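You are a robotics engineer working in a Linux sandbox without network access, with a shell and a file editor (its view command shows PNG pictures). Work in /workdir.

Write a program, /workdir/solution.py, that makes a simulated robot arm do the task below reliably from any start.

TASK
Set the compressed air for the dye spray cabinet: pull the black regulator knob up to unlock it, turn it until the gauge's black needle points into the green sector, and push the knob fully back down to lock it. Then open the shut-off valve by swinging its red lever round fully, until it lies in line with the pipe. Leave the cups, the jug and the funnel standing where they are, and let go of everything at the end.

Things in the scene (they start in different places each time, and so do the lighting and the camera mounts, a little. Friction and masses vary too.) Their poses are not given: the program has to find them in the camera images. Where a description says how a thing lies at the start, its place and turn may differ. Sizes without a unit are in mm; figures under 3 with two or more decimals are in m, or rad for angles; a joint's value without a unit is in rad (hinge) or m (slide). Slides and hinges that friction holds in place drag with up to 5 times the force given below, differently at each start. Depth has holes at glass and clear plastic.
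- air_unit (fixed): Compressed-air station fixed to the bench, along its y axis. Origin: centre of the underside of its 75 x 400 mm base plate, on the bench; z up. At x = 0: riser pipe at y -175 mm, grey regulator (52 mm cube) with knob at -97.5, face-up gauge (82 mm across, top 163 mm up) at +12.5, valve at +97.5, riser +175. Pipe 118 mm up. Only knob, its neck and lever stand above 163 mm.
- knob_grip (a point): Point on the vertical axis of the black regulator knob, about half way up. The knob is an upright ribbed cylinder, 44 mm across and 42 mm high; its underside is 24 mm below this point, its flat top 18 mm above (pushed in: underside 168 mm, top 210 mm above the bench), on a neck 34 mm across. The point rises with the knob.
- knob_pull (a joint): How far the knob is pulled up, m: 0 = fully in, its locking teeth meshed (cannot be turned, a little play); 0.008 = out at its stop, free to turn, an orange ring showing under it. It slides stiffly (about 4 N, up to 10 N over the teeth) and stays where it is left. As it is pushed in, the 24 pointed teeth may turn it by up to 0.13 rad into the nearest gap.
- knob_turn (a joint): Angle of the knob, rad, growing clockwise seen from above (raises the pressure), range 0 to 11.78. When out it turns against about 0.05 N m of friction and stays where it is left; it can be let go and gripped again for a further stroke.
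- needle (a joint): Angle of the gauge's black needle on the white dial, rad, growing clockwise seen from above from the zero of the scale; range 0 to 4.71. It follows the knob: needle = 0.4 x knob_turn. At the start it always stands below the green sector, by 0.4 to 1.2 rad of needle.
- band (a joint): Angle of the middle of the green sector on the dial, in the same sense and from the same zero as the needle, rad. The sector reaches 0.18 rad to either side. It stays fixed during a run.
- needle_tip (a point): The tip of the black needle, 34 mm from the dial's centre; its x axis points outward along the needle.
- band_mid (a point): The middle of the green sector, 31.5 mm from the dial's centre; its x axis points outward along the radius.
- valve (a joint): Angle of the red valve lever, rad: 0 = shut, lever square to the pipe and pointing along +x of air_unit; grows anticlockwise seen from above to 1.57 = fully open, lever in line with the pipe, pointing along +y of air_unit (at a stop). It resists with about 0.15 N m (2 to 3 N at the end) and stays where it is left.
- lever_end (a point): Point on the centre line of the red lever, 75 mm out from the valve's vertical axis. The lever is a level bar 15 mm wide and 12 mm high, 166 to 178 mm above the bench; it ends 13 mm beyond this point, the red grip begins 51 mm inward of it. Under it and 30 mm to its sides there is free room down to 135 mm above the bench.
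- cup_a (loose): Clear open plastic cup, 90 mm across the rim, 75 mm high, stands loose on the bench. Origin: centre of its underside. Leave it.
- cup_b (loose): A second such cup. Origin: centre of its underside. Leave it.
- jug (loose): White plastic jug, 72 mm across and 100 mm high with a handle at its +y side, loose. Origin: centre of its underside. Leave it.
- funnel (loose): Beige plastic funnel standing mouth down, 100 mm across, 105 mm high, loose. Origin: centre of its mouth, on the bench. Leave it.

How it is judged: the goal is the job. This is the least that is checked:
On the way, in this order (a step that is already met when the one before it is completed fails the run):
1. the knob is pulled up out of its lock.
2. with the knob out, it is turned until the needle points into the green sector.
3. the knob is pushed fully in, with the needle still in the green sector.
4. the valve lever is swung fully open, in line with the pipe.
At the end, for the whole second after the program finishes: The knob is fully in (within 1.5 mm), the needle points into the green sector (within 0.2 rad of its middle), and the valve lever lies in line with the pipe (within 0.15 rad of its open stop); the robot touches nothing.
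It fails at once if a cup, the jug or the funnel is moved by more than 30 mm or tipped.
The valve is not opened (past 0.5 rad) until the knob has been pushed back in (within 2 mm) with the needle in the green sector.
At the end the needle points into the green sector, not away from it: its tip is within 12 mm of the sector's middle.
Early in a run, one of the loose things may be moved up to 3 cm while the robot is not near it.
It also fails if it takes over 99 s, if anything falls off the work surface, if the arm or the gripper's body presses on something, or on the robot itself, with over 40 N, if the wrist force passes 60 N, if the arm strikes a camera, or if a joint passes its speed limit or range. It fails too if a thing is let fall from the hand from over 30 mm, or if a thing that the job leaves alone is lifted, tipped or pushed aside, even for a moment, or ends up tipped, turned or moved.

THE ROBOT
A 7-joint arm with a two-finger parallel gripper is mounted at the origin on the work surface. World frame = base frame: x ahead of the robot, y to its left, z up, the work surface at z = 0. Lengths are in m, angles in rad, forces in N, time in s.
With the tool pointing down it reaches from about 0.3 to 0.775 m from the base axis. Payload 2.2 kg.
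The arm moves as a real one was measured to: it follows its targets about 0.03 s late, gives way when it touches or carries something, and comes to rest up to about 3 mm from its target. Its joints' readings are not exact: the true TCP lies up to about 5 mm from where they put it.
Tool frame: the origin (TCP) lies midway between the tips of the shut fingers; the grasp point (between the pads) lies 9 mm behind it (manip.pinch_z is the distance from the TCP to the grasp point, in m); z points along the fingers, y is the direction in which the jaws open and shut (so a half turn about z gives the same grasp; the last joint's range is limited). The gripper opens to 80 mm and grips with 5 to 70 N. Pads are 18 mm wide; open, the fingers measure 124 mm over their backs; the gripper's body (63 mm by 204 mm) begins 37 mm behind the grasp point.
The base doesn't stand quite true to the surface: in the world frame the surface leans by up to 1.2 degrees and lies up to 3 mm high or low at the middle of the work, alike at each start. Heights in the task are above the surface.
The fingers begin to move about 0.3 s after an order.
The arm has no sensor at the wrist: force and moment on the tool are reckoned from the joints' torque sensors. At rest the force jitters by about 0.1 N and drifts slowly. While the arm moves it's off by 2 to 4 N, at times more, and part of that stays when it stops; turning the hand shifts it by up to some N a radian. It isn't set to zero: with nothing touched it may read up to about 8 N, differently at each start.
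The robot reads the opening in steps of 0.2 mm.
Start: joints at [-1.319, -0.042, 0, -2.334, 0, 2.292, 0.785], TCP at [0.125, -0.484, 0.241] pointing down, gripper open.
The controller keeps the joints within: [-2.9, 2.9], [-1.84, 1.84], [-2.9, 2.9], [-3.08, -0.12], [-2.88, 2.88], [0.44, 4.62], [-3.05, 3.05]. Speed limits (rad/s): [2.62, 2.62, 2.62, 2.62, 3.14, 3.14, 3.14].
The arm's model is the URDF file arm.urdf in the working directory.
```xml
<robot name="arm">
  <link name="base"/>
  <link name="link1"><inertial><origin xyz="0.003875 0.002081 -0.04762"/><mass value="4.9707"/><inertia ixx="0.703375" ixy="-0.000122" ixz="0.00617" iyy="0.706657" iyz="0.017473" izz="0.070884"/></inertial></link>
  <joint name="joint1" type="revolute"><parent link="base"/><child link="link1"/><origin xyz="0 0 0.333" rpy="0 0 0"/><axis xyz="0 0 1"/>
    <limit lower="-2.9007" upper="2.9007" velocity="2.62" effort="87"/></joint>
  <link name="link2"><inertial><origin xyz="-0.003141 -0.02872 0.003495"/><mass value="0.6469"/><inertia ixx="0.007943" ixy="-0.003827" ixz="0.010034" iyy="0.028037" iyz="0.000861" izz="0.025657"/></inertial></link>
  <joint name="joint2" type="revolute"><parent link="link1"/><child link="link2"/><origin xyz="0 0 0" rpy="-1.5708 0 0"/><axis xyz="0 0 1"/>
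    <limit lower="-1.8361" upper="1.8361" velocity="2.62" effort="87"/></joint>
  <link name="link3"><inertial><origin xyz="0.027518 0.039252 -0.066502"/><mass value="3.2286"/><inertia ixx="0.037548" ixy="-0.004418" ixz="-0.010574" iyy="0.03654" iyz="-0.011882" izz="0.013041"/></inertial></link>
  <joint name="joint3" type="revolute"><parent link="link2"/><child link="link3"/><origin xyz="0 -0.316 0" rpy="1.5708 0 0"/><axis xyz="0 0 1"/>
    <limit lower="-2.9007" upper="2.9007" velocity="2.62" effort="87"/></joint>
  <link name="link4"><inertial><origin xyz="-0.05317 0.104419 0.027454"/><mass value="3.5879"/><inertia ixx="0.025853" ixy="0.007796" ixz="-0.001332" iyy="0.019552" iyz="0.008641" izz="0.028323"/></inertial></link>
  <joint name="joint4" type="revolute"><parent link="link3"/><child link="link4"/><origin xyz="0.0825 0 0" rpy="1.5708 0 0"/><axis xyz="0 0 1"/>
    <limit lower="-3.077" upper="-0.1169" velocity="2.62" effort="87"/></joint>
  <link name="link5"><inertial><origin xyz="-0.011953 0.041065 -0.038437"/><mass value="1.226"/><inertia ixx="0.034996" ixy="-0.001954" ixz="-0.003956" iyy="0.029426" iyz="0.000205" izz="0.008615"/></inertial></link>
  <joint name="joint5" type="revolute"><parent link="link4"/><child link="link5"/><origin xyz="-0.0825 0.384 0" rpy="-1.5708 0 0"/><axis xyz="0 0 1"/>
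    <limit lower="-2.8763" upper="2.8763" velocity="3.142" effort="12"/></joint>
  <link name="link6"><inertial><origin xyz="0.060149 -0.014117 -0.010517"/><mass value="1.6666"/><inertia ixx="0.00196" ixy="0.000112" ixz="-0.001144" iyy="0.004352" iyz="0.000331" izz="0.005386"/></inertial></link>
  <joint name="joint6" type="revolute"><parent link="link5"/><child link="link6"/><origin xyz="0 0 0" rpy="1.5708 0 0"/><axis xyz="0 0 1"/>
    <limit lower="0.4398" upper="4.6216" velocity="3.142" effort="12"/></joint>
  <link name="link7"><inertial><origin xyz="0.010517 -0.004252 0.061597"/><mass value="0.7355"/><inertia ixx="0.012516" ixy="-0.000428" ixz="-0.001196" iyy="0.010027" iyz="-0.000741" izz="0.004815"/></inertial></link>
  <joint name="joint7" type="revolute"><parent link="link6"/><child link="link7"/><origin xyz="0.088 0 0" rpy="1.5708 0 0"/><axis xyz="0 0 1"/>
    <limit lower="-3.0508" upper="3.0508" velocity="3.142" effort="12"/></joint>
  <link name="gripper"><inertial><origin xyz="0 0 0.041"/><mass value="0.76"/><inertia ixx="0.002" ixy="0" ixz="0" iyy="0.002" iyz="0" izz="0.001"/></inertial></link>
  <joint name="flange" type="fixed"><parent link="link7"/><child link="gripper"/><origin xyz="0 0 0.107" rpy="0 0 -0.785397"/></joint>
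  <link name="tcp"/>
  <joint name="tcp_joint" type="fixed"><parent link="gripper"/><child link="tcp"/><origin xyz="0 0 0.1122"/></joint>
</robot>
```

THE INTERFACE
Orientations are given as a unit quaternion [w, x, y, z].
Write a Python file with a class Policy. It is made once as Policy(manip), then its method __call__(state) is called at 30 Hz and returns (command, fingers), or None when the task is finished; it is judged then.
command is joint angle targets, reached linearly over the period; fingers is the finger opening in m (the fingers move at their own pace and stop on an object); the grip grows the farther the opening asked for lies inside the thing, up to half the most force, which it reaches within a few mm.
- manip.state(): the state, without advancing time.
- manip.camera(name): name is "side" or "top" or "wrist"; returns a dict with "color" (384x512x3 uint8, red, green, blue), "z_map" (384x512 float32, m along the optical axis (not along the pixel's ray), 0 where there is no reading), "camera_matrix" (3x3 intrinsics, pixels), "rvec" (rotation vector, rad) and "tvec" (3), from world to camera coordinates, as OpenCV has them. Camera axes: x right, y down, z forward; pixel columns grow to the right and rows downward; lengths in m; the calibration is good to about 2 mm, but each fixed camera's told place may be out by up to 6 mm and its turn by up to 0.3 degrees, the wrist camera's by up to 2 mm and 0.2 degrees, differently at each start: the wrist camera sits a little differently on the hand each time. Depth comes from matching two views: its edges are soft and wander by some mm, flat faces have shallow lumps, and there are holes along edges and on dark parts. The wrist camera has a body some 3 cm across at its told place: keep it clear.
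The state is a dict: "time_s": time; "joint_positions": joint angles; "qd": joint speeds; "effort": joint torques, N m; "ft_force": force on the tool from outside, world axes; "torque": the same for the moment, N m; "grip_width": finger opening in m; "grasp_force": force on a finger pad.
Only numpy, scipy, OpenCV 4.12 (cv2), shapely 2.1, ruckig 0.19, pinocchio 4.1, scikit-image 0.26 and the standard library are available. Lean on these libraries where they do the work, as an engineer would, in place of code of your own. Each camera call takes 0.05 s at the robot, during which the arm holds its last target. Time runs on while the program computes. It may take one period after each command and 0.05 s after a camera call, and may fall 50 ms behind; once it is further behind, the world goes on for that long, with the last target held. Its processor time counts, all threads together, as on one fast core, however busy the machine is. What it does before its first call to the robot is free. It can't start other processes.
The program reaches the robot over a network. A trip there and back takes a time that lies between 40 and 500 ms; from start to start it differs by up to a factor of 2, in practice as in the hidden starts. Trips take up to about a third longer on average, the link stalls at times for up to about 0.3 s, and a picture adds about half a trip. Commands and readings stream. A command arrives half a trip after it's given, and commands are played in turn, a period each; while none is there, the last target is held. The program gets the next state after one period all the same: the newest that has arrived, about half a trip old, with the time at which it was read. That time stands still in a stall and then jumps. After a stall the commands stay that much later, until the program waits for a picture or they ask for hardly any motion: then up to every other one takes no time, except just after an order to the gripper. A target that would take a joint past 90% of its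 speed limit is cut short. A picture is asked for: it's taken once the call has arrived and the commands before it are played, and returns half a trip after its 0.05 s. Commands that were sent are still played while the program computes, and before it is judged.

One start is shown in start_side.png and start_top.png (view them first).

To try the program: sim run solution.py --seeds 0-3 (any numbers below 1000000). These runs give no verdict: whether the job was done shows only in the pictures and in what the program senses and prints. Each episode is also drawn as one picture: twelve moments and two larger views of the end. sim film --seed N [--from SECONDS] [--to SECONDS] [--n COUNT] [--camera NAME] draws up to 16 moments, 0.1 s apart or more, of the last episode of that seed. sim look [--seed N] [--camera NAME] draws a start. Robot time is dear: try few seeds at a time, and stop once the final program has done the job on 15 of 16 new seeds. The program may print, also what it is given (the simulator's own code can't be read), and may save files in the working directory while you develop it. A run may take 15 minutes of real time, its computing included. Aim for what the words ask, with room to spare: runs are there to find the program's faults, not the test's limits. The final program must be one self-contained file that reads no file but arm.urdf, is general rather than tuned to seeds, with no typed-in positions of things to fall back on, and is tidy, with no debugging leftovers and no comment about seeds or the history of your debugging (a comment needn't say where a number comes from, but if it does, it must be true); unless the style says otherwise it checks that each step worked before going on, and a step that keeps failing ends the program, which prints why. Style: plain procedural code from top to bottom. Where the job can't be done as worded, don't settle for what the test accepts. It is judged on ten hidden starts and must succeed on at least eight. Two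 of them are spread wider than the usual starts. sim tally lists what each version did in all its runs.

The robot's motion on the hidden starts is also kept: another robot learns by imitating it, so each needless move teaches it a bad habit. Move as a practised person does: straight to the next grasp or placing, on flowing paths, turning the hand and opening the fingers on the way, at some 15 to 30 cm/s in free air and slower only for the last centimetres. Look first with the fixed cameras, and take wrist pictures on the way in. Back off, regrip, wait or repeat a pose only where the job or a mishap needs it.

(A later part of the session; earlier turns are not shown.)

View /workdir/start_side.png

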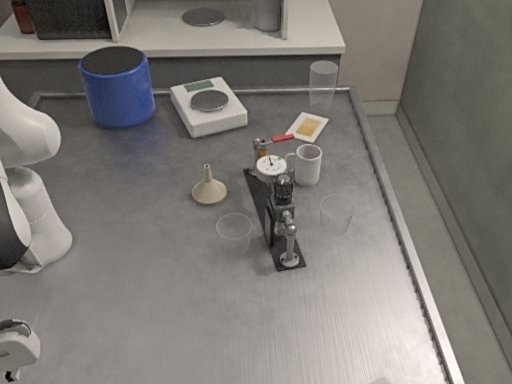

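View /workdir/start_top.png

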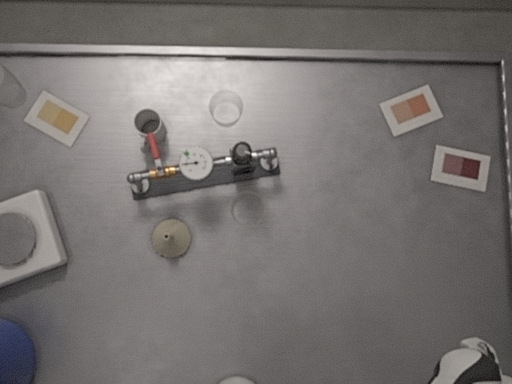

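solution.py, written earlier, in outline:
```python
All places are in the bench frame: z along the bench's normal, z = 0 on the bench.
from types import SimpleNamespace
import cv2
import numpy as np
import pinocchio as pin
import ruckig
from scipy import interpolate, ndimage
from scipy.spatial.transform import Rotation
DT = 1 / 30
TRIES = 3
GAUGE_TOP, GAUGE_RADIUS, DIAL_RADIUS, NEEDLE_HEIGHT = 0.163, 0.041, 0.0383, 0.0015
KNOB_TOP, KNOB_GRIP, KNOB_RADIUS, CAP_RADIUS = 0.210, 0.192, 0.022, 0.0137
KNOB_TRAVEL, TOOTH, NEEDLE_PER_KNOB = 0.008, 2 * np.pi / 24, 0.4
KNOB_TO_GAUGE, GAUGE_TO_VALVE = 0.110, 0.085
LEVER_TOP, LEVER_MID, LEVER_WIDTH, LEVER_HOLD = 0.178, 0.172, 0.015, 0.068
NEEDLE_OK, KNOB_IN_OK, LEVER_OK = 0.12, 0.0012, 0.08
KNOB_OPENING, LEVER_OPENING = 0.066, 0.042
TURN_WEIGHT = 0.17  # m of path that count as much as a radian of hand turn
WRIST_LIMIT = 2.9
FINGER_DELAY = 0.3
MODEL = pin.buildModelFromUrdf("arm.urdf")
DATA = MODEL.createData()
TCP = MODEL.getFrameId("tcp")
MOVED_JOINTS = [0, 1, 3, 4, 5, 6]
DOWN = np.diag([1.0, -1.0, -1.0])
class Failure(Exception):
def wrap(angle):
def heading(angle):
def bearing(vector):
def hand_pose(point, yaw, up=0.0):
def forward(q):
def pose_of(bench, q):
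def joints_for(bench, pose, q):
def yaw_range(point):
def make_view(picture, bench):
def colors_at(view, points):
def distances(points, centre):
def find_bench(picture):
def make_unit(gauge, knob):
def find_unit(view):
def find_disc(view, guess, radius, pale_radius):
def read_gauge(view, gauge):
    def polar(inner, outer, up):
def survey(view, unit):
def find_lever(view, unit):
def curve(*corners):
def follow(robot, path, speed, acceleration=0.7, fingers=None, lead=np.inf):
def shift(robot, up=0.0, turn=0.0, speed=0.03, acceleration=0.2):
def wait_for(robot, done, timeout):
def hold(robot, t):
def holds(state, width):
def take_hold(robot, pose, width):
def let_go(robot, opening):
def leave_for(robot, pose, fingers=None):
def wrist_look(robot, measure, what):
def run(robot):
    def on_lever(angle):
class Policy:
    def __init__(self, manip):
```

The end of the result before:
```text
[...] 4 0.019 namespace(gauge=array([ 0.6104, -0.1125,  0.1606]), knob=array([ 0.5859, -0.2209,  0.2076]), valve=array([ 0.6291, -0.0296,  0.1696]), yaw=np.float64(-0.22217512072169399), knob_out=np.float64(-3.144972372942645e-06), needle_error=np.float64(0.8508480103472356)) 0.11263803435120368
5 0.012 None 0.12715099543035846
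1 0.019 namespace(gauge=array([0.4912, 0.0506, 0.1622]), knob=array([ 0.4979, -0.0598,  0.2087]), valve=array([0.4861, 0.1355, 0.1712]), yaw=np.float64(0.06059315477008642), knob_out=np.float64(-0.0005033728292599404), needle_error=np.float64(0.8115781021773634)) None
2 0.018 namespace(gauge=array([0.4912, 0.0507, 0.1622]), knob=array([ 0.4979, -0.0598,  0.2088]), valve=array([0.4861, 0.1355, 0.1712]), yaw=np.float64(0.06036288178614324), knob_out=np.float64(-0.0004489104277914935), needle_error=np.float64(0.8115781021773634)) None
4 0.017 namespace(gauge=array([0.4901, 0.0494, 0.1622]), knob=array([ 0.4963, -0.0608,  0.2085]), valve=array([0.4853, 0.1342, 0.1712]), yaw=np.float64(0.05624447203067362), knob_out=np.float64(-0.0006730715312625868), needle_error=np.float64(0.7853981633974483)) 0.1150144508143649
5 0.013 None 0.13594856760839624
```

```bash
cd /workdir; cat > dev/run.sh <<'E'
#!/bin/bash
cd /workdir; cat solution.py dev/tail.py > dev/trial.py; sim run dev/trial.py --seeds $1
E
chmod +x dev/run.sh; dev/run.sh 2-3
cat > dev/plot.py <<'E'
import pickle,sys,numpy as np
sys.path.insert(0,'.');from solution import *
def load(p):
    log,pics,B=pickle.load(open(p,'rb'));B=pin.SE3(B)
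    t=np.array([l[0]['time_s'] for l in log]);cmd=np.array([l[3] for l in log]);act=np.array([pose_of(B,l[0]['joint_positions']) for l in log]);act[:,3]=np.unwrap(act[:,3])
    return log,pics,B,t,cmd,act
if __name__=='__main__':
    log,pics,B,t,cmd,act=load(sys.argv[1]);np.set_printoptions(precision=1,suppress=True,floatmode='fixed',linewidth=200)
    st=int(sys.argv[2]);tags=sys.argv[3:]
    for i in range(0,len(log),st):
        s=log[i][0]
        if not tags or log[i][4] in tags:
            print('%3d %5.2f %-5s cz %.1f az %.1f dxy'%(i,t[i],log[i][4],cmd[i,2]*1e3,act[i,2]*1e3),(act[i,:2]-cmd[i,:2])*1e3,'yaw %.3f %.3f'%(cmd[i,3],act[i,3]),'F',s['ft_force'],'Mz %.2f f %.0f w %.1f g %.0f'%(s['torque'][2],log[i][2]*1e3,s['grip_width']*1e3,s['grasp_force']))
E
python3 -c "import matplotlib"
```

```text
seed 2: ran (22.22 s)
  peaks (forces smoothed over 0.04 s; joint_speed as a share of its limit): {'wrist_N': 15.06, 'joint_speed': 0.45}
  printed:
    namespace(gauge=array([ 0.61693877, -0.11504825,  0.16305147]), knob=array([ 0.59236044, -0.21963215,  0.20781874]), valve=array([ 0.6363849 , -0.03230256,  0.17205147]), yaw=np.float64(-0.23082211784257645))
    namespace(gauge=array([ 0.6146064 , -0.11241468,  0.16103471]), knob=array([ 0.59183965, -0.22124661,  0.20752249]), valve=array([ 0.63201096, -0.02921564,  0.17003471]), yaw=np.float64(-0.20621802909759746), knob_out=np.float64(-0.0005122227856482753), needle_error=np.float64(0.8203047484373349))
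    True
    turn 2.0943951023931953
    namespace(gauge=array([ 0.61050488, -0.11248062,  0.160564  ]), knob=array([ 0.58596032, -0.22104649,  0.20755301]), valve=array([ 0.62924862, -0.029573  ,  0.169564  ]), yaw=np.float64(-0.22234204494817167), knob_out=np.float64(-1.0983481774279324e-05), needle_error=np.float64(-0.021816615649929094)) 0.11142457535810513
    True
    1.5419143690811756
    dev/logs/r_157870.pkl end t 20.5333
seed 3: ran (22.24 s)
  peaks (forces smoothed over 0.04 s; joint_speed as a share of its limit): {'wrist_N': 13.96, 'joint_speed': 0.46}
  printed:
    namespace(gauge=array([0.49310074, 0.04298392, 0.16410742]), knob=array([ 0.49641995, -0.06613151,  0.20941387]), valve=array([0.49051629, 0.12794462, 0.17310742]), yaw=np.float64(0.030409915267729293))
    namespace(gauge=array([0.4908273 , 0.05075168, 0.16219424]), knob=array([ 0.49783626, -0.05983937,  0.20881935]), valve=array([0.48545102, 0.13558148, 0.17119424]), yaw=np.float64(0.06329260378656931), knob_out=np.float64(-0.00037489213988198267), needle_error=np.float64(0.8028514559173914))
    True
    turn 2.0943951023931953
    namespace(gauge=array([0.49012342, 0.04937642, 0.16222054]), knob=array([ 0.49629287, -0.06090553,  0.20883481]), valve=array([0.48537573, 0.13424373, 0.17122054]), yaw=np.float64(0.055884298021926515), knob_out=np.float64(-0.00038573132089408935), needle_error=np.float64(-0.08290313946973082)) 0.11507553334102116
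    True
    1.5962158516429081
    dev/logs/r_84930.pkl end t 20.5667
seed 2 drawn, picture: /workdir/pics/film_8_2.png
seed 3 drawn, picture: /workdir/pics/film_8_3.png
2 run
Traceback (most recent call last):
  File "<string>", line 1, in <module>
    import matplotlib
ModuleNotFoundError: No module named 'matplotlib'
```

```bash
cd /workdir; python3 dev/plot.py dev/logs/r_157870.pkl 3
```

```bash
cd /workdir; python3 dev/plot.py dev/logs/r_84930.pkl 3 pull turn push swing
```

View /workdir/pics/film_8_2.png

```text
  0  0.00 in    cz 233.2 az 233.2 dxy [-0.0 -0.0] yaw -1.319 -1.319 F [-0.2 -0.1 -2.7] Mz 0.00 f 80 w 80.4 g 0
  3  0.30 in    cz 233.5 az 233.2 dxy [-0.9 -0.5] yaw -1.312 -1.319 F [-0.1 -0.2 -2.7] Mz 0.00 f 80 w 80.4 g 0
  6  0.39 in    cz 235.2 az 233.1 dxy [-4.7 -2.8] yaw -1.283 -1.319 F [-0.1  0.0 -2.4] Mz -0.00 f 80 w 80.4 g 0
  9  0.50 in    cz 238.3 az 232.8 dxy [-12.1  -7.0] yaw -1.225 -1.314 F [-0.8 -0.2 -2.6] Mz -0.01 f 80 w 80.4 g 0
 12  0.59 in    cz 242.7 az 233.2 dxy [-20.6 -13.1] yaw -1.137 -1.286 F [-0.6 -0.6 -2.5] Mz -0.02 f 80 w 80.4 g 0
 15  0.70 in    cz 248.1 az 236.0 dxy [-27.1 -18.1] yaw -1.020 -1.222 F [ 0.4  0.6 -4.0] Mz -0.08 f 80 w 80.2 g 0
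 18  0.80 in    cz 253.9 az 241.3 dxy [-33.6 -22.0] yaw -0.876 -1.131 F [-0.6 -0.9 -3.5] Mz 0.02 f 80 w 80.0 g 0
 21  0.89 in    cz 259.4 az 246.6 dxy [-39.7 -25.3] yaw -0.723 -1.022 F [-0.7 -0.5 -2.8] Mz -0.03 f 80 w 80.0 g 0
 24  0.99 in    cz 264.2 az 252.4 dxy [-41.0 -26.1] yaw -0.568 -0.878 F [-0.1 -1.1 -2.3] Mz 0.05 f 80 w 80.0 g 0
 27  1.10 in    cz 268.5 az 258.5 dxy [-38.4 -24.5] yaw -0.413 -0.710 F [-1.0 -0.5 -2.5] Mz -0.04 f 80 w 80.0 g 0
 30  1.19 in    cz 272.3 az 262.8 dxy [-41.4 -26.0] yaw -0.258 -0.584 F [-0.6 -0.2 -1.2] Mz -0.08 f 80 w 80.0 g 0
 33  1.29 in    cz 275.7 az 266.4 dxy [-43.2 -26.4] yaw -0.103 -0.427 F [-0.4  0.7 -3.1] Mz -0.05 f 80 w 80.0 g 0
 36  1.39 in    cz 278.7 az 270.0 dxy [-42.7 -25.8] yaw 0.052 -0.272 F [ 0.4  1.8 -3.0] Mz -0.03 f 80 w 80.0 g 0
 39  1.50 in    cz 281.4 az 274.1 dxy [-40.7 -24.3] yaw 0.208 -0.104 F [-0.5  0.4 -3.4] Mz -0.08 f 80 w 80.0 g 0
 42  1.60 in    cz 283.8 az 277.9 dxy [-41.6 -23.9] yaw 0.363 0.051 F [-1.2  1.5 -2.3] Mz -0.10 f 80 w 80.0 g 0
 45  1.69 in    cz 285.8 az 280.8 dxy [-43.9 -24.6] yaw 0.519 0.194 F [-2.5  1.4 -2.7] Mz -0.17 f 80 w 80.0 g 0
 48  1.80 in    cz 287.7 az 283.0 dxy [-42.0 -23.6] yaw 0.675 0.362 F [-2.0  0.8 -3.1] Mz -0.14 f 80 w 80.0 g 0
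 51  1.90 in    cz 289.3 az 284.7 dxy [-42.0 -23.7] yaw 0.830 0.518 F [-1.6  2.5 -2.6] Mz -0.05 f 80 w 80.0 g 0
 54  2.00 in    cz 290.6 az 286.7 dxy [-42.2 -23.7] yaw 0.986 0.674 F [-1.6  2.7 -2.9] Mz 0.00 f 66 w 80.0 g 0
 57  2.10 in    cz 291.8 az 288.5 dxy [-42.4 -23.6] yaw 1.142 0.829 F [-3.1  1.4 -3.4] Mz -0.12 f 66 w 80.0 g 0
 60  2.20 in    cz 292.8 az 289.7 dxy [-42.5 -23.6] yaw 1.298 0.985 F [-3.7  1.2 -2.1] Mz -0.12 f 66 w 80.0 g 0
 63  2.29 in    cz 293.6 az 290.7 dxy [-44.3 -24.7] yaw 1.454 1.128 F [-3.2  2.4 -2.3] Mz 0.01 f 66 w 80.0 g 0
 66  2.40 in    cz 294.3 az 291.8 dxy [-42.7 -23.7] yaw 1.610 1.297 F [-1.7  1.2 -1.9] Mz 0.03 f 66 w 80.0 g 0
 69  2.50 in    cz 294.8 az 292.6 dxy [-42.9 -23.7] yaw 1.766 1.452 F [-3.3  1.2 -4.7] Mz 0.02 f 66 w 75.3 g 0
 72  2.60 in    cz 295.1 az 293.2 dxy [-42.3 -23.3] yaw 1.916 1.608 F [-3.5  0.6 -2.0] Mz 0.02 f 66 w 67.7 g 0
 75  2.70 in    cz 295.3 az 293.7 dxy [-38.9 -21.3] yaw 2.046 1.764 F [-3.2 -0.1 -1.0] Mz 0.01 f 66 w 66.2 g 0
 78  2.80 in    cz 295.4 az 293.9 dxy [-32.0 -17.2] yaw 2.146 1.915 F [-3.1  1.1 -2.5] Mz 0.11 f 66 w 65.9 g 0
 81  2.89 in    cz 295.4 az 293.9 dxy [-24.6 -12.9] yaw 2.216 2.035 F [-3.8  1.4 -4.4] Mz 0.18 f 66 w 65.9 g 0
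 84  3.00 in    cz 295.4 az 293.9 dxy [-14.7  -7.5] yaw 2.255 2.145 F [-3.0  0.2 -3.0] Mz 0.11 f 66 w 65.9 g 0
 87  3.09 in    cz 295.4 az 294.1 dxy [-7.7 -3.9] yaw 2.268 2.210 F [-3.1 -0.6 -3.2] Mz 0.10 f 66 w 65.9 g 0
 90  3.19 in    cz 295.4 az 294.4 dxy [-1.9 -1.0] yaw 2.269 2.252 F [-2.8 -0.3 -2.4] Mz 0.10 f 66 w 65.9 g 0
 93  3.30 grip  cz 295.4 az 294.5 dxy [0.4 0.2] yaw 2.269 2.267 F [-2.5 -0.5 -2.2] Mz 0.09 f 66 w 65.9 g 0
 96  3.67 grip  cz 294.6 az 294.6 dxy [0.3 0.1] yaw 2.269 2.267 F [-2.4 -0.9 -2.0] Mz 0.04 f 66 w 65.9 g 0
 99  3.78 grip  cz 290.7 az 294.6 dxy [0.6 3.1] yaw 2.269 2.267 F [-2.5 -0.8 -2.0] Mz 0.05 f 66 w 65.9 g 0
102  3.88 grip  cz 282.4 az 294.5 dxy [1.2 8.2] yaw 2.269 2.267 F [-2.4 -0.6 -1.6] Mz 0.04 f 66 w 65.9 g 0
105  3.98 grip  cz 268.8 az 292.5 dxy [ 1.1 12.0] yaw 2.269 2.267 F [-2.4  0.1 -1.2] Mz 0.07 f 66 w 65.9 g 0
108  4.08 grip  cz 250.3 az 285.3 dxy [ 0.7 10.1] yaw 2.269 2.267 F [-1.9 -0.3 -0.5] Mz 0.05 f 66 w 65.9 g 0
111  4.17 grip  cz 230.1 az 272.9 dxy [0.0 5.0] yaw 2.269 2.267 F [-4.0 -1.2 -0.5] Mz 0.11 f 66 w 65.9 g 0
114  4.28 grip  cz 211.3 az 252.5 dxy [-0.5  0.5] yaw 2.269 2.267 F [-2.4 -0.2 -1.1] Mz 0.11 f 66 w 65.9 g 0
117  4.38 grip  cz 196.6 az 232.9 dxy [-0.4 -0.1] yaw 2.269 2.267 F [-1.4  0.2 -1.5] Mz 0.05 f 66 w 65.9 g 0
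120  4.47 grip  cz 186.8 az 212.6 dxy [-0.2  0.1] yaw 2.269 2.267 F [-1.9  1.3 -2.3] Mz 0.14 f 32 w 65.9 g 0
123  4.58 grip  cz 181.9 az 196.5 dxy [-0.1  0.2] yaw 2.269 2.268 F [-3.2  1.8 -1.2] Mz 0.23 f 32 w 65.9 g 0
126  4.67 grip  cz 180.7 az 186.1 dxy [0.1 0.1] yaw 2.269 2.268 F [-3.1 -0.0 -2.4] Mz 0.14 f 32 w 65.9 g 0
129  4.78 grip  cz 180.7 az 180.7 dxy [ 0.2 -0.0] yaw 2.269 2.267 F [-2.1  0.2 -3.1] Mz 0.11 f 32 w 65.9 g 0
132  4.88 grip  cz 180.7 az 179.8 dxy [ 0.2 -0.0] yaw 2.269 2.267 F [-1.9  0.1 -2.2] Mz 0.10 f 32 w 65.9 g 0
135  4.97 grip  cz 180.7 az 179.9 dxy [ 0.3 -0.1] yaw 2.269 2.267 F [-2.0  0.2 -2.2] Mz 0.09 f 32 w 59.0 g 0
138  5.08 grip  cz 180.7 az 179.9 dxy [ 0.3 -0.0] yaw 2.269 2.267 F [-1.9  0.2 -2.3] Mz 0.10 f 32 w 48.7 g 0
141  5.17 grip  cz 180.7 az 180.0 dxy [-0.6 -0.8] yaw 2.269 2.266 F [-6.3 -4.6  0.1] Mz 0.12 f 32 w 43.5 g 35
144  5.28 grip  cz 180.7 az 180.0 dxy [-0.6 -0.9] yaw 2.269 2.267 F [-4.3 -0.6 -1.8] Mz 0.08 f 32 w 43.5 g 35
147  5.38 grip  cz 180.7 az 180.0 dxy [-0.6 -0.9] yaw 2.269 2.267 F [-4.2 -0.3 -1.5] Mz 0.09 f 32 w 43.5 g 35
150  5.47 grip  cz 180.7 az 180.0 dxy [-0.6 -0.9] yaw 2.269 2.267 F [-4.2 -0.5 -1.4] Mz 0.09 f 32 w 43.5 g 35
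153  5.58 grip  cz 180.7 az 180.0 dxy [-0.6 -0.9] yaw 2.269 2.267 F [-4.5 -0.4 -1.2] Mz 0.10 f 32 w 43.5 g 35
156  5.68 pull  cz 180.8 az 179.9 dxy [-0.6 -0.9] yaw 2.269 2.267 F [-4.4 -0.6 -1.4] Mz 0.10 f 32 w 43.5 g 35
159  5.78 pull  cz 181.5 az 180.0 dxy [-0.6 -0.9] yaw 2.269 2.267 F [-4.4 -0.5 -1.5] Mz 0.10 f 32 w 43.5 g 35
162  5.88 pull  cz 182.6 az 180.0 dxy [-0.6 -0.9] yaw 2.269 2.267 F [-4.5 -0.3 -1.3] Mz 0.10 f 32 w 43.5 g 35
165  5.97 pull  cz 183.8 az 180.0 dxy [-0.6 -0.9] yaw 2.269 2.267 F [-4.3 -0.5 -1.9] Mz 0.10 f 32 w 43.5 g 35
168  6.08 pull  cz 185.0 az 180.1 dxy [-0.6 -0.9] yaw 2.269 2.267 F [-3.8 -0.7 -3.7] Mz 0.11 f 32 w 43.5 g 35
171  6.18 pull  cz 186.2 az 180.1 dxy [-0.6 -0.9] yaw 2.269 2.267 F [-3.4 -0.7 -5.9] Mz 0.11 f 32 w 43.5 g 35
174  6.28 pull  cz 187.3 az 180.2 dxy [-0.6 -0.9] yaw 2.269 2.267 F [-3.0 -0.8 -7.9] Mz 0.09 f 32 w 43.5 g 35
177  6.38 pull  cz 188.5 az 180.3 dxy [-0.6 -0.9] yaw 2.269 2.267 F [-2.7 -0.9 -9.2] Mz 0.09 f 32 w 43.5 g 35
180  6.47 pull  cz 189.7 az 180.8 dxy [-0.6 -1.0] yaw 2.269 2.267 F [-3.4 -0.9 -9.8] Mz 0.12 f 32 w 43.5 g 35
183  6.58 pull  cz 190.8 az 182.4 dxy [-0.6 -1.0] yaw 2.269 2.267 F [ -3.4  -0.9 -10.0] Mz 0.11 f 32 w 43.5 g 35
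186  6.67 pull  cz 192.0 az 183.7 dxy [-0.6 -1.0] yaw 2.269 2.267 F [-3.5 -0.4 -9.9] Mz 0.13 f 32 w 43.5 g 35
189  6.78 pull  cz 193.2 az 184.8 dxy [-0.6 -1.0] yaw 2.269 2.267 F [ -3.1  -0.6 -10.2] Mz 0.11 f 32 w 43.5 g 35
192  6.88 pull  cz 194.3 az 185.9 dxy [-0.6 -1.0] yaw 2.269 2.267 F [ -2.8  -0.3 -10.1] Mz 0.12 f 32 w 43.5 g 35
195  6.97 pull  cz 194.7 az 187.0 dxy [-0.5 -1.0] yaw 2.269 2.267 F [ -3.2  -0.3 -10.0] Mz 0.14 f 32 w 43.5 g 35
198  7.08 pull  cz 194.7 az 188.3 dxy [-0.5 -0.9] yaw 2.269 2.267 F [ -3.3  -0.8 -12.0] Mz 0.13 f 32 w 43.5 g 35
201  7.17 pull  cz 194.7 az 188.3 dxy [-0.6 -0.9] yaw 2.269 2.267 F [ -2.0  -1.3 -12.9] Mz 0.15 f 32 w 43.5 g 35
204  7.28 pull  cz 194.7 az 188.3 dxy [-0.6 -0.9] yaw 2.269 2.267 F [ -2.1  -1.5 -12.0] Mz 0.15 f 32 w 43.5 g 35
207  7.38 pull  cz 194.7 az 188.3 dxy [-0.6 -0.9] yaw 2.269 2.267 F [ -2.2  -1.3 -12.4] Mz 0.16 f 32 w 43.5 g 35
210  7.47 pull  cz 194.7 az 188.3 dxy [-0.6 -0.9] yaw 2.269 2.267 F [ -2.3  -1.3 -12.3] Mz 0.16 f 32 w 43.5 g 35
213  7.58 turn  cz 194.7 az 188.3 dxy [-0.6 -0.9] yaw 2.268 2.267 F [ -2.1  -1.2 -12.4] Mz 0.15 f 32 w 43.5 g 35
216  7.68 turn  cz 194.7 az 188.3 dxy [-0.6 -0.9] yaw 2.253 2.267 F [ -2.2  -1.5 -12.4] Mz 0.16 f 32 w 43.5 g 35
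219  7.78 turn  cz 194.6 az 188.4 dxy [-0.6 -0.9] yaw 2.207 2.267 F [ -2.3  -1.4 -12.3] Mz 0.16 f 32 w 43.5 g 35
222  7.88 turn  cz 194.5 az 188.3 dxy [-0.6 -0.9] yaw 2.126 2.257 F [ -2.5  -1.8 -12.4] Mz 0.23 f 32 w 43.5 g 35
225  7.97 turn  cz 194.4 az 188.3 dxy [-0.6 -1.0] yaw 2.012 2.214 F [ -3.2  -1.8 -11.5] Mz 0.20 f 32 w 43.5 g 35
228  8.07 turn  cz 194.2 az 188.3 dxy [-0.7 -1.1] yaw 1.876 2.145 F [ -3.7   0.2 -10.0] Mz 0.29 f 32 w 43.5 g 35
231  8.18 turn  cz 194.0 az 188.3 dxy [-1.0 -1.3] yaw 1.735 2.014 F [ -5.0  -0.3 -10.2] Mz 0.26 f 32 w 43.5 g 35
234  8.28 turn  cz 193.8 az 188.3 dxy [-1.2 -1.4] yaw 1.595 1.878 F [ -5.7  -0.3 -10.0] Mz 0.20 f 32 w 43.5 g 35
237  8.38 turn  cz 193.6 az 188.3 dxy [-1.5 -1.5] yaw 1.455 1.737 F [-5.4  0.5 -9.3] Mz 0.22 f 32 w 43.5 g 35
240  8.48 turn  cz 193.4 az 188.3 dxy [-1.7 -1.5] yaw 1.315 1.597 F [-4.6  0.1 -9.0] Mz 0.15 f 32 w 43.5 g 35
243  8.58 turn  cz 193.2 az 188.3 dxy [-2.0 -1.5] yaw 1.175 1.457 F [ -7.3   0.5 -10.4] Mz 0.11 f 32 w 43.5 g 35
246  8.68 turn  cz 193.0 az 188.3 dxy [-2.3 -1.5] yaw 1.035 1.317 F [-7.0  1.0 -8.4] Mz 0.11 f 32 w 43.5 g 35
249  8.78 turn  cz 192.8 az 188.3 dxy [-2.5 -1.4] yaw 0.895 1.177 F [-6.7  0.7 -9.3] Mz 0.08 f 32 w 43.5 g 35
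252  8.88 turn  cz 192.6 az 188.3 dxy [-2.8 -1.3] yaw 0.755 1.037 F [-6.4  2.6 -7.6] Mz 0.19 f 32 w 43.5 g 35
255  8.98 turn  cz 192.4 az 188.3 dxy [-3.0 -1.2] yaw 0.615 0.897 F [-6.4  3.4 -7.0] Mz 0.19 f 32 w 43.5 g 35
258  9.08 turn  cz 192.2 az 188.3 dxy [-3.2 -1.0] yaw 0.476 0.757 F [-7.6  4.2 -6.6] Mz 0.11 f 32 w 43.5 g 35
261  9.18 turn  cz 192.0 az 188.3 dxy [-3.4 -0.8] yaw 0.352 0.629 F [-8.0  2.5 -6.2] Mz 0.00 f 32 w 43.5 g 35
264  9.28 turn  cz 191.8 az 188.3 dxy [-3.6 -0.5] yaw 0.260 0.478 F [-7.4  2.8 -6.2] Mz 0.05 f 32 w 43.5 g 35
267  9.38 turn  cz 191.8 az 188.3 dxy [-3.6 -0.3] yaw 0.202 0.354 F [-9.2  4.4 -4.7] Mz -0.05 f 32 w 43.5 g 35
270  9.48 turn  cz 191.7 az 188.3 dxy [-3.7 -0.1] yaw 0.178 0.261 F [-9.0  3.4 -4.1] Mz -0.07 f 32 w 43.5 g 35
273  9.58 turn  cz 191.7 az 188.3 dxy [-3.7  0.0] yaw 0.175 0.203 F [-9.3  3.1 -3.9] Mz -0.12 f 32 w 43.5 g 35
276  9.68 turn  cz 191.7 az 188.3 dxy [-3.7  0.1] yaw 0.175 0.179 F [-9.2  3.5 -3.2] Mz -0.08 f 32 w 43.5 g 35
279  9.78 turn  cz 191.7 az 188.3 dxy [-3.7  0.1] yaw 0.175 0.175 F [-8.9  3.3 -3.3] Mz -0.05 f 32 w 43.5 g 35
282  9.88 turn  cz 191.7 az 188.3 dxy [-3.7  0.1] yaw 0.175 0.175 F [-9.0  3.1 -3.4] Mz -0.06 f 32 w 43.5 g 35
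285  9.97 turn  cz 191.7 az 188.3 dxy [-3.7  0.1] yaw 0.175 0.175 F [-8.8  3.1 -3.3] Mz -0.05 f 32 w 43.5 g 35
288 10.07 turn  cz 191.7 az 188.3 dxy [-3.7  0.1] yaw 0.175 0.175 F [-9.0  3.1 -3.4] Mz -0.06 f 32 w 43.5 g 35
291 10.18 push  cz 191.5 az 188.3 dxy [-3.7  0.1] yaw 0.175 0.175 F [-9.0  3.0 -3.2] Mz -0.06 f 32 w 43.5 g 35
294 10.28 push  cz 190.5 az 188.3 dxy [-3.7  0.1] yaw 0.175 0.175 F [-8.9  3.3 -3.5] Mz -0.07 f 32 w 43.5 g 35
297 10.38 push  cz 189.4 az 188.3 dxy [-3.7  0.1] yaw 0.175 0.175 F [-8.9  3.3 -3.1] Mz -0.06 f 32 w 43.5 g 35
300 10.48 push  cz 188.2 az 188.2 dxy [-3.8  0.1] yaw 0.175 0.175 F [-8.5  2.9 -2.1] Mz -0.06 f 32 w 43.5 g 35
303 10.57 push  cz 187.0 az 188.2 dxy [-3.8  0.1] yaw 0.175 0.175 F [-8.0  2.7 -1.1] Mz -0.06 f 32 w 43.5 g 35
306 10.68 push  cz 185.8 az 188.1 dxy [-3.8  0.1] yaw 0.175 0.175 F [-8.3  3.2  1.1] Mz -0.05 f 32 w 43.5 g 35
309 10.78 push  cz 184.6 az 188.0 dxy [-3.8  0.1] yaw 0.175 0.175 F [-9.0  3.5  3.3] Mz -0.05 f 32 w 43.5 g 35
312 10.88 push  cz 183.4 az 187.9 dxy [-3.9  0.2] yaw 0.175 0.175 F [-9.4  3.1  4.4] Mz -0.06 f 32 w 43.5 g 35
315 10.97 push  cz 182.2 az 187.5 dxy [-3.9  0.2] yaw 0.175 0.175 F [-8.4  2.7  4.7] Mz -0.04 f 32 w 43.5 g 35
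318 11.07 push  cz 181.0 az 186.5 dxy [-3.9  0.1] yaw 0.175 0.175 F [-8.1  2.7  4.8] Mz -0.02 f 32 w 43.5 g 35
321 11.18 push  cz 179.9 az 184.9 dxy [-3.9  0.2] yaw 0.175 0.175 F [-8.3  2.7  4.8] Mz -0.02 f 32 w 43.5 g 35
324 11.28 push  cz 178.7 az 183.6 dxy [-3.9  0.2] yaw 0.175 0.175 F [-8.8  2.9  5.6] Mz -0.03 f 32 w 43.5 g 35
327 11.38 push  cz 177.5 az 182.6 dxy [-3.9  0.2] yaw 0.175 0.175 F [-8.9  2.1  5.3] Mz -0.05 f 32 w 43.5 g 35
330 11.48 push  cz 176.3 az 181.4 dxy [-3.9  0.2] yaw 0.175 0.175 F [-9.0  1.8  5.2] Mz -0.05 f 32 w 43.5 g 35
333 11.58 push  cz 175.2 az 180.2 dxy [-3.9  0.2] yaw 0.175 0.175 F [-9.0  1.8  4.3] Mz -0.07 f 32 w 43.5 g 35
336 11.68 push  cz 174.7 az 179.8 dxy [-3.9  0.2] yaw 0.175 0.175 F [-11.1   2.6   7.5] Mz -0.06 f 32 w 43.5 g 35
339 11.78 push  cz 174.7 az 179.8 dxy [-3.9  0.2] yaw 0.175 0.175 F [-10.4   2.6   9.0] Mz -0.04 f 32 w 43.5 g 35
342 11.87 push  cz 174.7 az 179.7 dxy [-3.9  0.2] yaw 0.175 0.175 F [-10.5   2.9   9.6] Mz -0.04 f 32 w 43.5 g 35
345 11.97 push  cz 174.7 az 179.7 dxy [-3.9  0.2] yaw 0.175 0.175 F [-10.5   2.7   9.8] Mz -0.05 f 32 w 43.5 g 35
348 12.08 push  cz 174.7 az 179.7 dxy [-3.9  0.2] yaw 0.175 0.175 F [-10.7   2.7   9.9] Mz -0.04 f 32 w 43.5 g 35
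351 12.17 push  cz 174.7 az 179.7 dxy [-3.9  0.2] yaw 0.175 0.175 F [-10.7   2.9   9.7] Mz -0.03 f 32 w 43.5 g 35
354 12.28 go    cz 174.7 az 179.7 dxy [-3.9  0.2] yaw 0.175 0.175 F [-10.7   2.7   9.8] Mz -0.04 f 66 w 43.5 g 35
357 12.38 go    cz 174.7 az 179.7 dxy [-3.9  0.2] yaw 0.175 0.175 F [-10.7   2.6   9.7] Mz -0.04 f 66 w 43.5 g 35
360 12.47 go    cz 174.7 az 179.7 dxy [-3.9  0.2] yaw 0.175 0.175 F [-10.7   2.8   9.8] Mz -0.05 f 66 w 43.5 g 35
363 12.57 go    cz 174.7 az 179.7 dxy [-3.9  0.2] yaw 0.175 0.175 F [-10.5   2.7   9.8] Mz -0.04 f 66 w 43.5 g 35
366 12.68 go    cz 174.7 az 179.7 dxy [-3.9  0.2] yaw 0.175 0.175 F [-10.7   2.7   9.8] Mz -0.04 f 66 w 43.5 g 35
369 12.78 go    cz 174.9 az 178.0 dxy [-2.3  0.0] yaw 0.175 0.175 F [-1.0  2.0 -1.0] Mz -0.08 f 66 w 47.5 g 0
372 12.88 go    cz 178.0 az 171.9 dxy [-0.9 -0.1] yaw 0.175 0.175 F [-1.7  1.3 -3.3] Mz -0.13 f 66 w 57.6 g 0
375 12.98 go    cz 187.3 az 172.3 dxy [-0.3 -0.3] yaw 0.175 0.175 F [-1.8  1.1 -2.8] Mz -0.12 f 66 w 64.7 g 0
378 13.08 go    cz 203.6 az 175.5 dxy [ 0.5 -0.7] yaw 0.174 0.175 F [-0.7  1.1 -3.7] Mz -0.07 f 66 w 65.9 g 0
381 13.18 go    cz 226.6 az 181.3 dxy [ 0.1 -1.4] yaw 0.171 0.175 F [-1.7  1.1 -3.9] Mz -0.12 f 66 w 65.9 g 0
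384 13.28 go    cz 253.4 az 196.0 dxy [-0.9 -5.4] yaw 0.155 0.175 F [-0.9  2.2 -4.2] Mz -0.08 f 66 w 65.9 g 0
387 13.38 go    cz 272.6 az 221.8 dxy [ -6.5 -19.8] yaw 0.091 0.172 F [-1.5 -0.1 -4.0] Mz -0.11 f 66 w 65.9 g 0
390 13.48 go    cz 277.8 az 250.3 dxy [-14.1 -38.2] yaw -0.001 0.156 F [-2.1  0.9 -2.6] Mz -0.10 f 42 w 65.9 g 0
393 13.57 go    cz 278.9 az 273.7 dxy [-18.5 -47.6] yaw -0.085 0.100 F [-1.6 -0.9 -0.9] Mz -0.03 f 42 w 65.9 g 0
396 13.68 go    cz 279.0 az 282.8 dxy [-15.2 -36.1] yaw -0.148 0.001 F [ 1.0  2.0 -1.2] Mz 0.06 f 42 w 65.9 g 0
399 13.78 go    cz 279.0 az 278.1 dxy [-10.8 -21.6] yaw -0.187 -0.076 F [ 0.9  3.3 -4.4] Mz 0.01 f 42 w 65.9 g 0
402 13.88 go    cz 279.0 az 275.9 dxy [-5.0 -9.9] yaw -0.204 -0.146 F [ 1.0  2.2 -3.7] Mz 0.00 f 42 w 65.9 g 0
405 13.97 go    cz 279.0 az 278.1 dxy [-2.0 -4.5] yaw -0.206 -0.184 F [ 0.2  1.7 -3.7] Mz -0.04 f 42 w 64.5 g 0
408 14.08 go    cz 279.0 az 279.0 dxy [-0.8  0.4] yaw -0.206 -0.204 F [-0.1  2.0 -3.7] Mz -0.05 f 42 w 55.1 g 0
411 14.47 lgrip cz 278.9 az 278.2 dxy [-0.9 -0.3] yaw -0.206 -0.208 F [ 0.2  2.0 -3.6] Mz -0.02 f 42 w 42.1 g 0
414 14.57 lgrip cz 278.3 az 278.2 dxy [-2.7 -2.9] yaw -0.203 -0.208 F [ 0.5  1.9 -3.8] Mz -0.03 f 42 w 42.1 g 0
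417 14.66 lgrip cz 276.8 az 278.2 dxy [-7.2 -9.0] yaw -0.197 -0.208 F [ 0.5  1.9 -3.6] Mz -0.02 f 42 w 42.1 g 0
420 14.76 lgrip cz 274.1 az 278.0 dxy [-13.7 -17.5] yaw -0.188 -0.206 F [-0.3  1.5 -4.1] Mz -0.04 f 42 w 42.1 g 0
423 14.85 lgrip cz 270.0 az 277.0 dxy [-20.6 -26.7] yaw -0.174 -0.198 F [-0.9  0.6 -3.5] Mz -0.06 f 42 w 42.1 g 0
426 14.97 lgrip cz 264.2 az 273.9 dxy [-24.3 -31.2] yaw -0.159 -0.187 F [-0.2  1.8 -2.4] Mz -0.04 f 42 w 42.1 g 0
429 15.07 lgrip cz 256.3 az 269.6 dxy [-26.2 -33.3] yaw -0.143 -0.173 F [-1.6  3.4 -2.5] Mz -0.17 f 42 w 42.1 g 0
432 15.17 lgrip cz 245.3 az 263.9 dxy [-25.4 -31.6] yaw -0.129 -0.158 F [-2.4  1.0 -2.7] Mz -0.18 f 42 w 42.1 g 0
435 15.26 lgrip cz 229.1 az 256.9 dxy [-22.5 -27.3] yaw -0.118 -0.143 F [ 0.6  1.3 -3.1] Mz 0.04 f 42 w 42.1 g 0
438 15.35 lgrip cz 209.1 az 247.8 dxy [-16.6 -18.5] yaw -0.113 -0.130 F [ 0.4  2.3 -2.2] Mz 0.00 f 42 w 42.1 g 0
441 15.46 lgrip cz 190.4 az 232.5 dxy [-8.0 -6.6] yaw -0.111 -0.117 F [-0.2  2.5  0.2] Mz -0.05 f 42 w 42.1 g 0
444 15.57 lgrip cz 176.1 az 210.3 dxy [-2.5  0.4] yaw -0.111 -0.112 F [-1.2  3.4 -1.1] Mz -0.15 f 42 w 42.1 g 0
447 15.66 lgrip cz 166.6 az 190.5 dxy [-0.7  0.7] yaw -0.111 -0.112 F [-0.4  2.1 -3.9] Mz -0.08 f 3 w 42.1 g 0
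450 15.77 lgrip cz 161.9 az 173.8 dxy [-0.4 -0.4] yaw -0.111 -0.113 F [-0.5  1.9 -3.9] Mz -0.07 f 3 w 42.1 g 0
453 15.87 lgrip cz 160.8 az 165.4 dxy [-0.6 -0.2] yaw -0.111 -0.113 F [-1.1  3.1 -3.1] Mz -0.12 f 3 w 42.1 g 0
456 15.96 lgrip cz 160.8 az 161.1 dxy [-0.6 -0.2] yaw -0.111 -0.113 F [-1.1  2.9 -2.2] Mz -0.13 f 3 w 42.1 g 0
459 16.06 lgrip cz 160.8 az 159.6 dxy [-0.4 -0.2] yaw -0.111 -0.113 F [-1.3  2.6 -1.6] Mz -0.13 f 3 w 41.8 g 0
462 16.16 lgrip cz 160.8 az 159.6 dxy [-0.4 -0.2] yaw -0.111 -0.113 F [-1.3  2.6 -1.2] Mz -0.14 f 3 w 35.2 g 0
465 16.26 lgrip cz 160.8 az 159.6 dxy [-0.4 -0.2] yaw -0.111 -0.113 F [-1.2  2.5 -1.5] Mz -0.12 f 3 w 25.6 g 0
468 16.37 swing cz 160.8 az 159.7 dxy [-0.1  1.3] yaw -0.111 -0.112 F [-0.3 -2.9 -4.0] Mz 0.11 f 3 w 15.0 g 32
471 16.47 swing cz 160.8 az 159.7 dxy [-0.2  0.6] yaw -0.106 -0.109 F [-0.3  3.2 -3.2] Mz 0.16 f 3 w 15.0 g 35
474 16.56 swing cz 160.8 az 159.7 dxy [-0.3 -0.8] yaw -0.084 -0.109 F [-0.1  3.6 -3.0] Mz 0.17 f 3 w 15.0 g 35
477 16.67 swing cz 160.8 az 159.7 dxy [-0.5 -3.7] yaw -0.042 -0.106 F [ 0.0  3.1 -3.4] Mz 0.07 f 3 w 14.8 g 35
480 16.77 swing cz 160.8 az 159.7 dxy [-0.6 -7.9] yaw 0.023 -0.091 F [-1.8  0.5 -2.6] Mz -0.57 f 3 w 14.8 g 35
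483 16.79 swing cz 160.8 az 159.6 dxy [ -0.2 -13.6] yaw 0.108 -0.085 F [-1.4  0.4 -2.8] Mz -0.64 f 3 w 14.8 g 35
486 16.97 swing cz 160.8 az 159.7 dxy [  1.1 -16.5] yaw 0.211 -0.025 F [-0.7  0.2 -3.1] Mz -0.32 f 3 w 14.8 g 35
489 17.07 swing cz 160.8 az 159.7 dxy [  3.1 -23.3] yaw 0.319 -0.013 F [-0.7  0.7 -3.2] Mz -0.85 f 3 w 14.8 g 35
492 17.15 swing cz 160.8 az 159.6 dxy [  5.8 -25.7] yaw 0.427 0.052 F [-4.8 -1.0 -1.4] Mz -0.62 f 3 w 14.8 g 35
495 17.27 swing cz 160.8 az 159.6 dxy [  8.4 -24.9] yaw 0.535 0.166 F [-2.7 -1.1 -3.2] Mz -0.56 f 3 w 14.8 g 35
498 17.36 swing cz 160.8 az 159.6 dxy [ 11.1 -24.6] yaw 0.644 0.265 F [-3.8 -1.2 -2.0] Mz -0.56 f 3 w 14.8 g 35
501 17.47 swing cz 160.8 az 159.6 dxy [ 13.4 -22.9] yaw 0.752 0.382 F [-2.5 -1.5 -4.7] Mz -0.45 f 3 w 14.8 g 35
504 17.57 swing cz 160.8 az 159.6 dxy [ 15.7 -21.6] yaw 0.860 0.491 F [-3.2 -1.8 -3.4] Mz -0.52 f 3 w 14.8 g 35
507 17.66 swing cz 160.8 az 159.5 dxy [ 18.2 -20.4] yaw 0.969 0.590 F [-2.7 -2.2 -2.7] Mz -0.48 f 3 w 14.8 g 35
510 17.77 swing cz 160.8 az 159.5 dxy [ 19.9 -18.1] yaw 1.077 0.707 F [-3.6 -1.7 -2.9] Mz -0.52 f 3 w 14.8 g 35
513 17.87 swing cz 160.8 az 159.5 dxy [ 21.3 -16.0] yaw 1.179 0.815 F [-3.5 -2.6 -3.3] Mz -0.56 f 3 w 14.8 g 35
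516 17.97 swing cz 160.8 az 159.5 dxy [ 21.4 -13.3] yaw 1.265 0.923 F [-1.9 -2.6 -2.6] Mz -0.46 f 3 w 14.8 g 35
519 18.06 swing cz 160.8 az 159.5 dxy [ 20.2 -10.8] yaw 1.329 1.023 F [-1.9 -3.0 -2.4] Mz -0.47 f 3 w 14.8 g 35
522 18.16 swing cz 160.8 az 159.5 dxy [16.9 -8.1] yaw 1.372 1.129 F [-0.9 -2.6 -2.8] Mz -0.39 f 3 w 14.8 g 35
525 18.27 swing cz 160.8 az 159.5 dxy [12.1 -5.8] yaw 1.393 1.231 F [-0.2 -1.4 -2.5] Mz -0.23 f 3 w 14.8 g 35
528 18.35 swing cz 160.8 az 159.5 dxy [ 8.6 -4.6] yaw 1.398 1.292 F [-0.0 -1.3 -3.2] Mz -0.22 f 3 w 14.8 g 35
531 18.46 swing cz 160.8 az 159.5 dxy [ 4.9 -3.6] yaw 1.398 1.350 F [-0.3 -1.4 -3.2] Mz -0.22 f 3 w 14.8 g 35
534 18.56 swing cz 160.8 az 159.5 dxy [ 4.5 -3.5] yaw 1.398 1.374 F [ 3.6 -0.7 -4.9] Mz -0.77 f 3 w 14.8 g 36
537 18.67 swing cz 160.8 az 159.5 dxy [ 4.4 -3.6] yaw 1.398 1.384 F [ 5.5 -1.1 -5.9] Mz -0.81 f 3 w 15.0 g 36
540 18.77 swing cz 160.8 az 159.5 dxy [ 4.4 -3.6] yaw 1.398 1.385 F [ 5.0 -1.6 -5.2] Mz -0.82 f 3 w 15.0 g 36
543 18.86 swing cz 160.8 az 159.5 dxy [ 4.4 -3.6] yaw 1.398 1.385 F [ 4.8 -1.5 -5.0] Mz -0.81 f 3 w 15.0 g 36
546 18.97 end   cz 160.8 az 159.5 dxy [ 4.4 -3.6] yaw 1.398 1.385 F [ 4.9 -1.4 -5.1] Mz -0.81 f 42 w 15.0 g 36
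549 18.97 end   cz 160.8 az 159.5 dxy [ 4.4 -3.6] yaw 1.398 1.385 F [ 4.9 -1.4 -5.1] Mz -0.81 f 42 w 15.0 g 36
552 19.16 end   cz 160.8 az 159.5 dxy [ 4.4 -3.6] yaw 1.398 1.385 F [ 4.8 -1.5 -5.2] Mz -0.81 f 42 w 15.0 g 36
555 19.27 end   cz 160.8 az 159.5 dxy [ 4.4 -3.6] yaw 1.398 1.385 F [ 4.8 -1.5 -5.1] Mz -0.81 f 42 w 15.0 g 36
558 19.37 end   cz 160.8 az 159.5 dxy [ 4.4 -3.6] yaw 1.398 1.385 F [ 4.8 -1.7 -5.1] Mz -0.80 f 42 w 15.0 g 36
561 19.47 end   cz 160.8 az 159.5 dxy [ 4.4 -3.6] yaw 1.398 1.385 F [ 4.9 -1.5 -5.0] Mz -0.81 f 42 w 15.0 g 36
564 19.56 end   cz 160.8 az 159.4 dxy [ 4.1 -3.8] yaw 1.398 1.391 F [-2.2  1.2 -2.4] Mz 0.11 f 42 w 16.7 g 0
567 19.65 end   cz 161.4 az 159.3 dxy [ 1.2 -1.7] yaw 1.398 1.399 F [-4.6  2.5 -2.7] Mz 0.09 f 42 w 24.1 g 0
570 19.76 end   cz 166.1 az 159.9 dxy [0.4 0.3] yaw 1.398 1.400 F [-3.5  2.1 -2.4] Mz 0.05 f 42 w 34.7 g 0
573 19.86 end   cz 177.2 az 159.9 dxy [ 0.4 -0.3] yaw 1.398 1.399 F [-3.8  1.6 -3.1] Mz 0.05 f 42 w 41.1 g 0
576 19.97 end   cz 193.0 az 159.9 dxy [ 0.4 -0.5] yaw 1.398 1.398 F [-3.6  2.1 -3.5] Mz 0.08 f 42 w 41.8 g 0
579 20.07 end   cz 209.4 az 162.0 dxy [ 0.8 -0.5] yaw 1.398 1.398 F [-3.9  1.5 -4.7] Mz 0.01 f 42 w 42.1 g 0
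582 20.17 end   cz 222.4 az 171.6 dxy [ 1.1 -0.5] yaw 1.398 1.398 F [-4.5  1.4 -5.3] Mz 0.03 f 42 w 42.1 g 0
585 20.27 end   cz 229.2 az 189.3 dxy [ 1.2 -0.7] yaw 1.398 1.398 F [-3.4  2.1 -4.7] Mz 0.07 f 42 w 42.1 g 0
588 20.36 end   cz 230.7 az 207.0 dxy [ 0.8 -0.8] yaw 1.398 1.398 F [-3.5  1.1 -3.8] Mz 0.00 f 42 w 42.1 g 0
591 20.47 end   cz 230.8 az 222.8 dxy [ 0.3 -0.9] yaw 1.398 1.397 F [-2.3  1.3 -2.3] Mz 0.03 f 42 w 42.1 g 0
```

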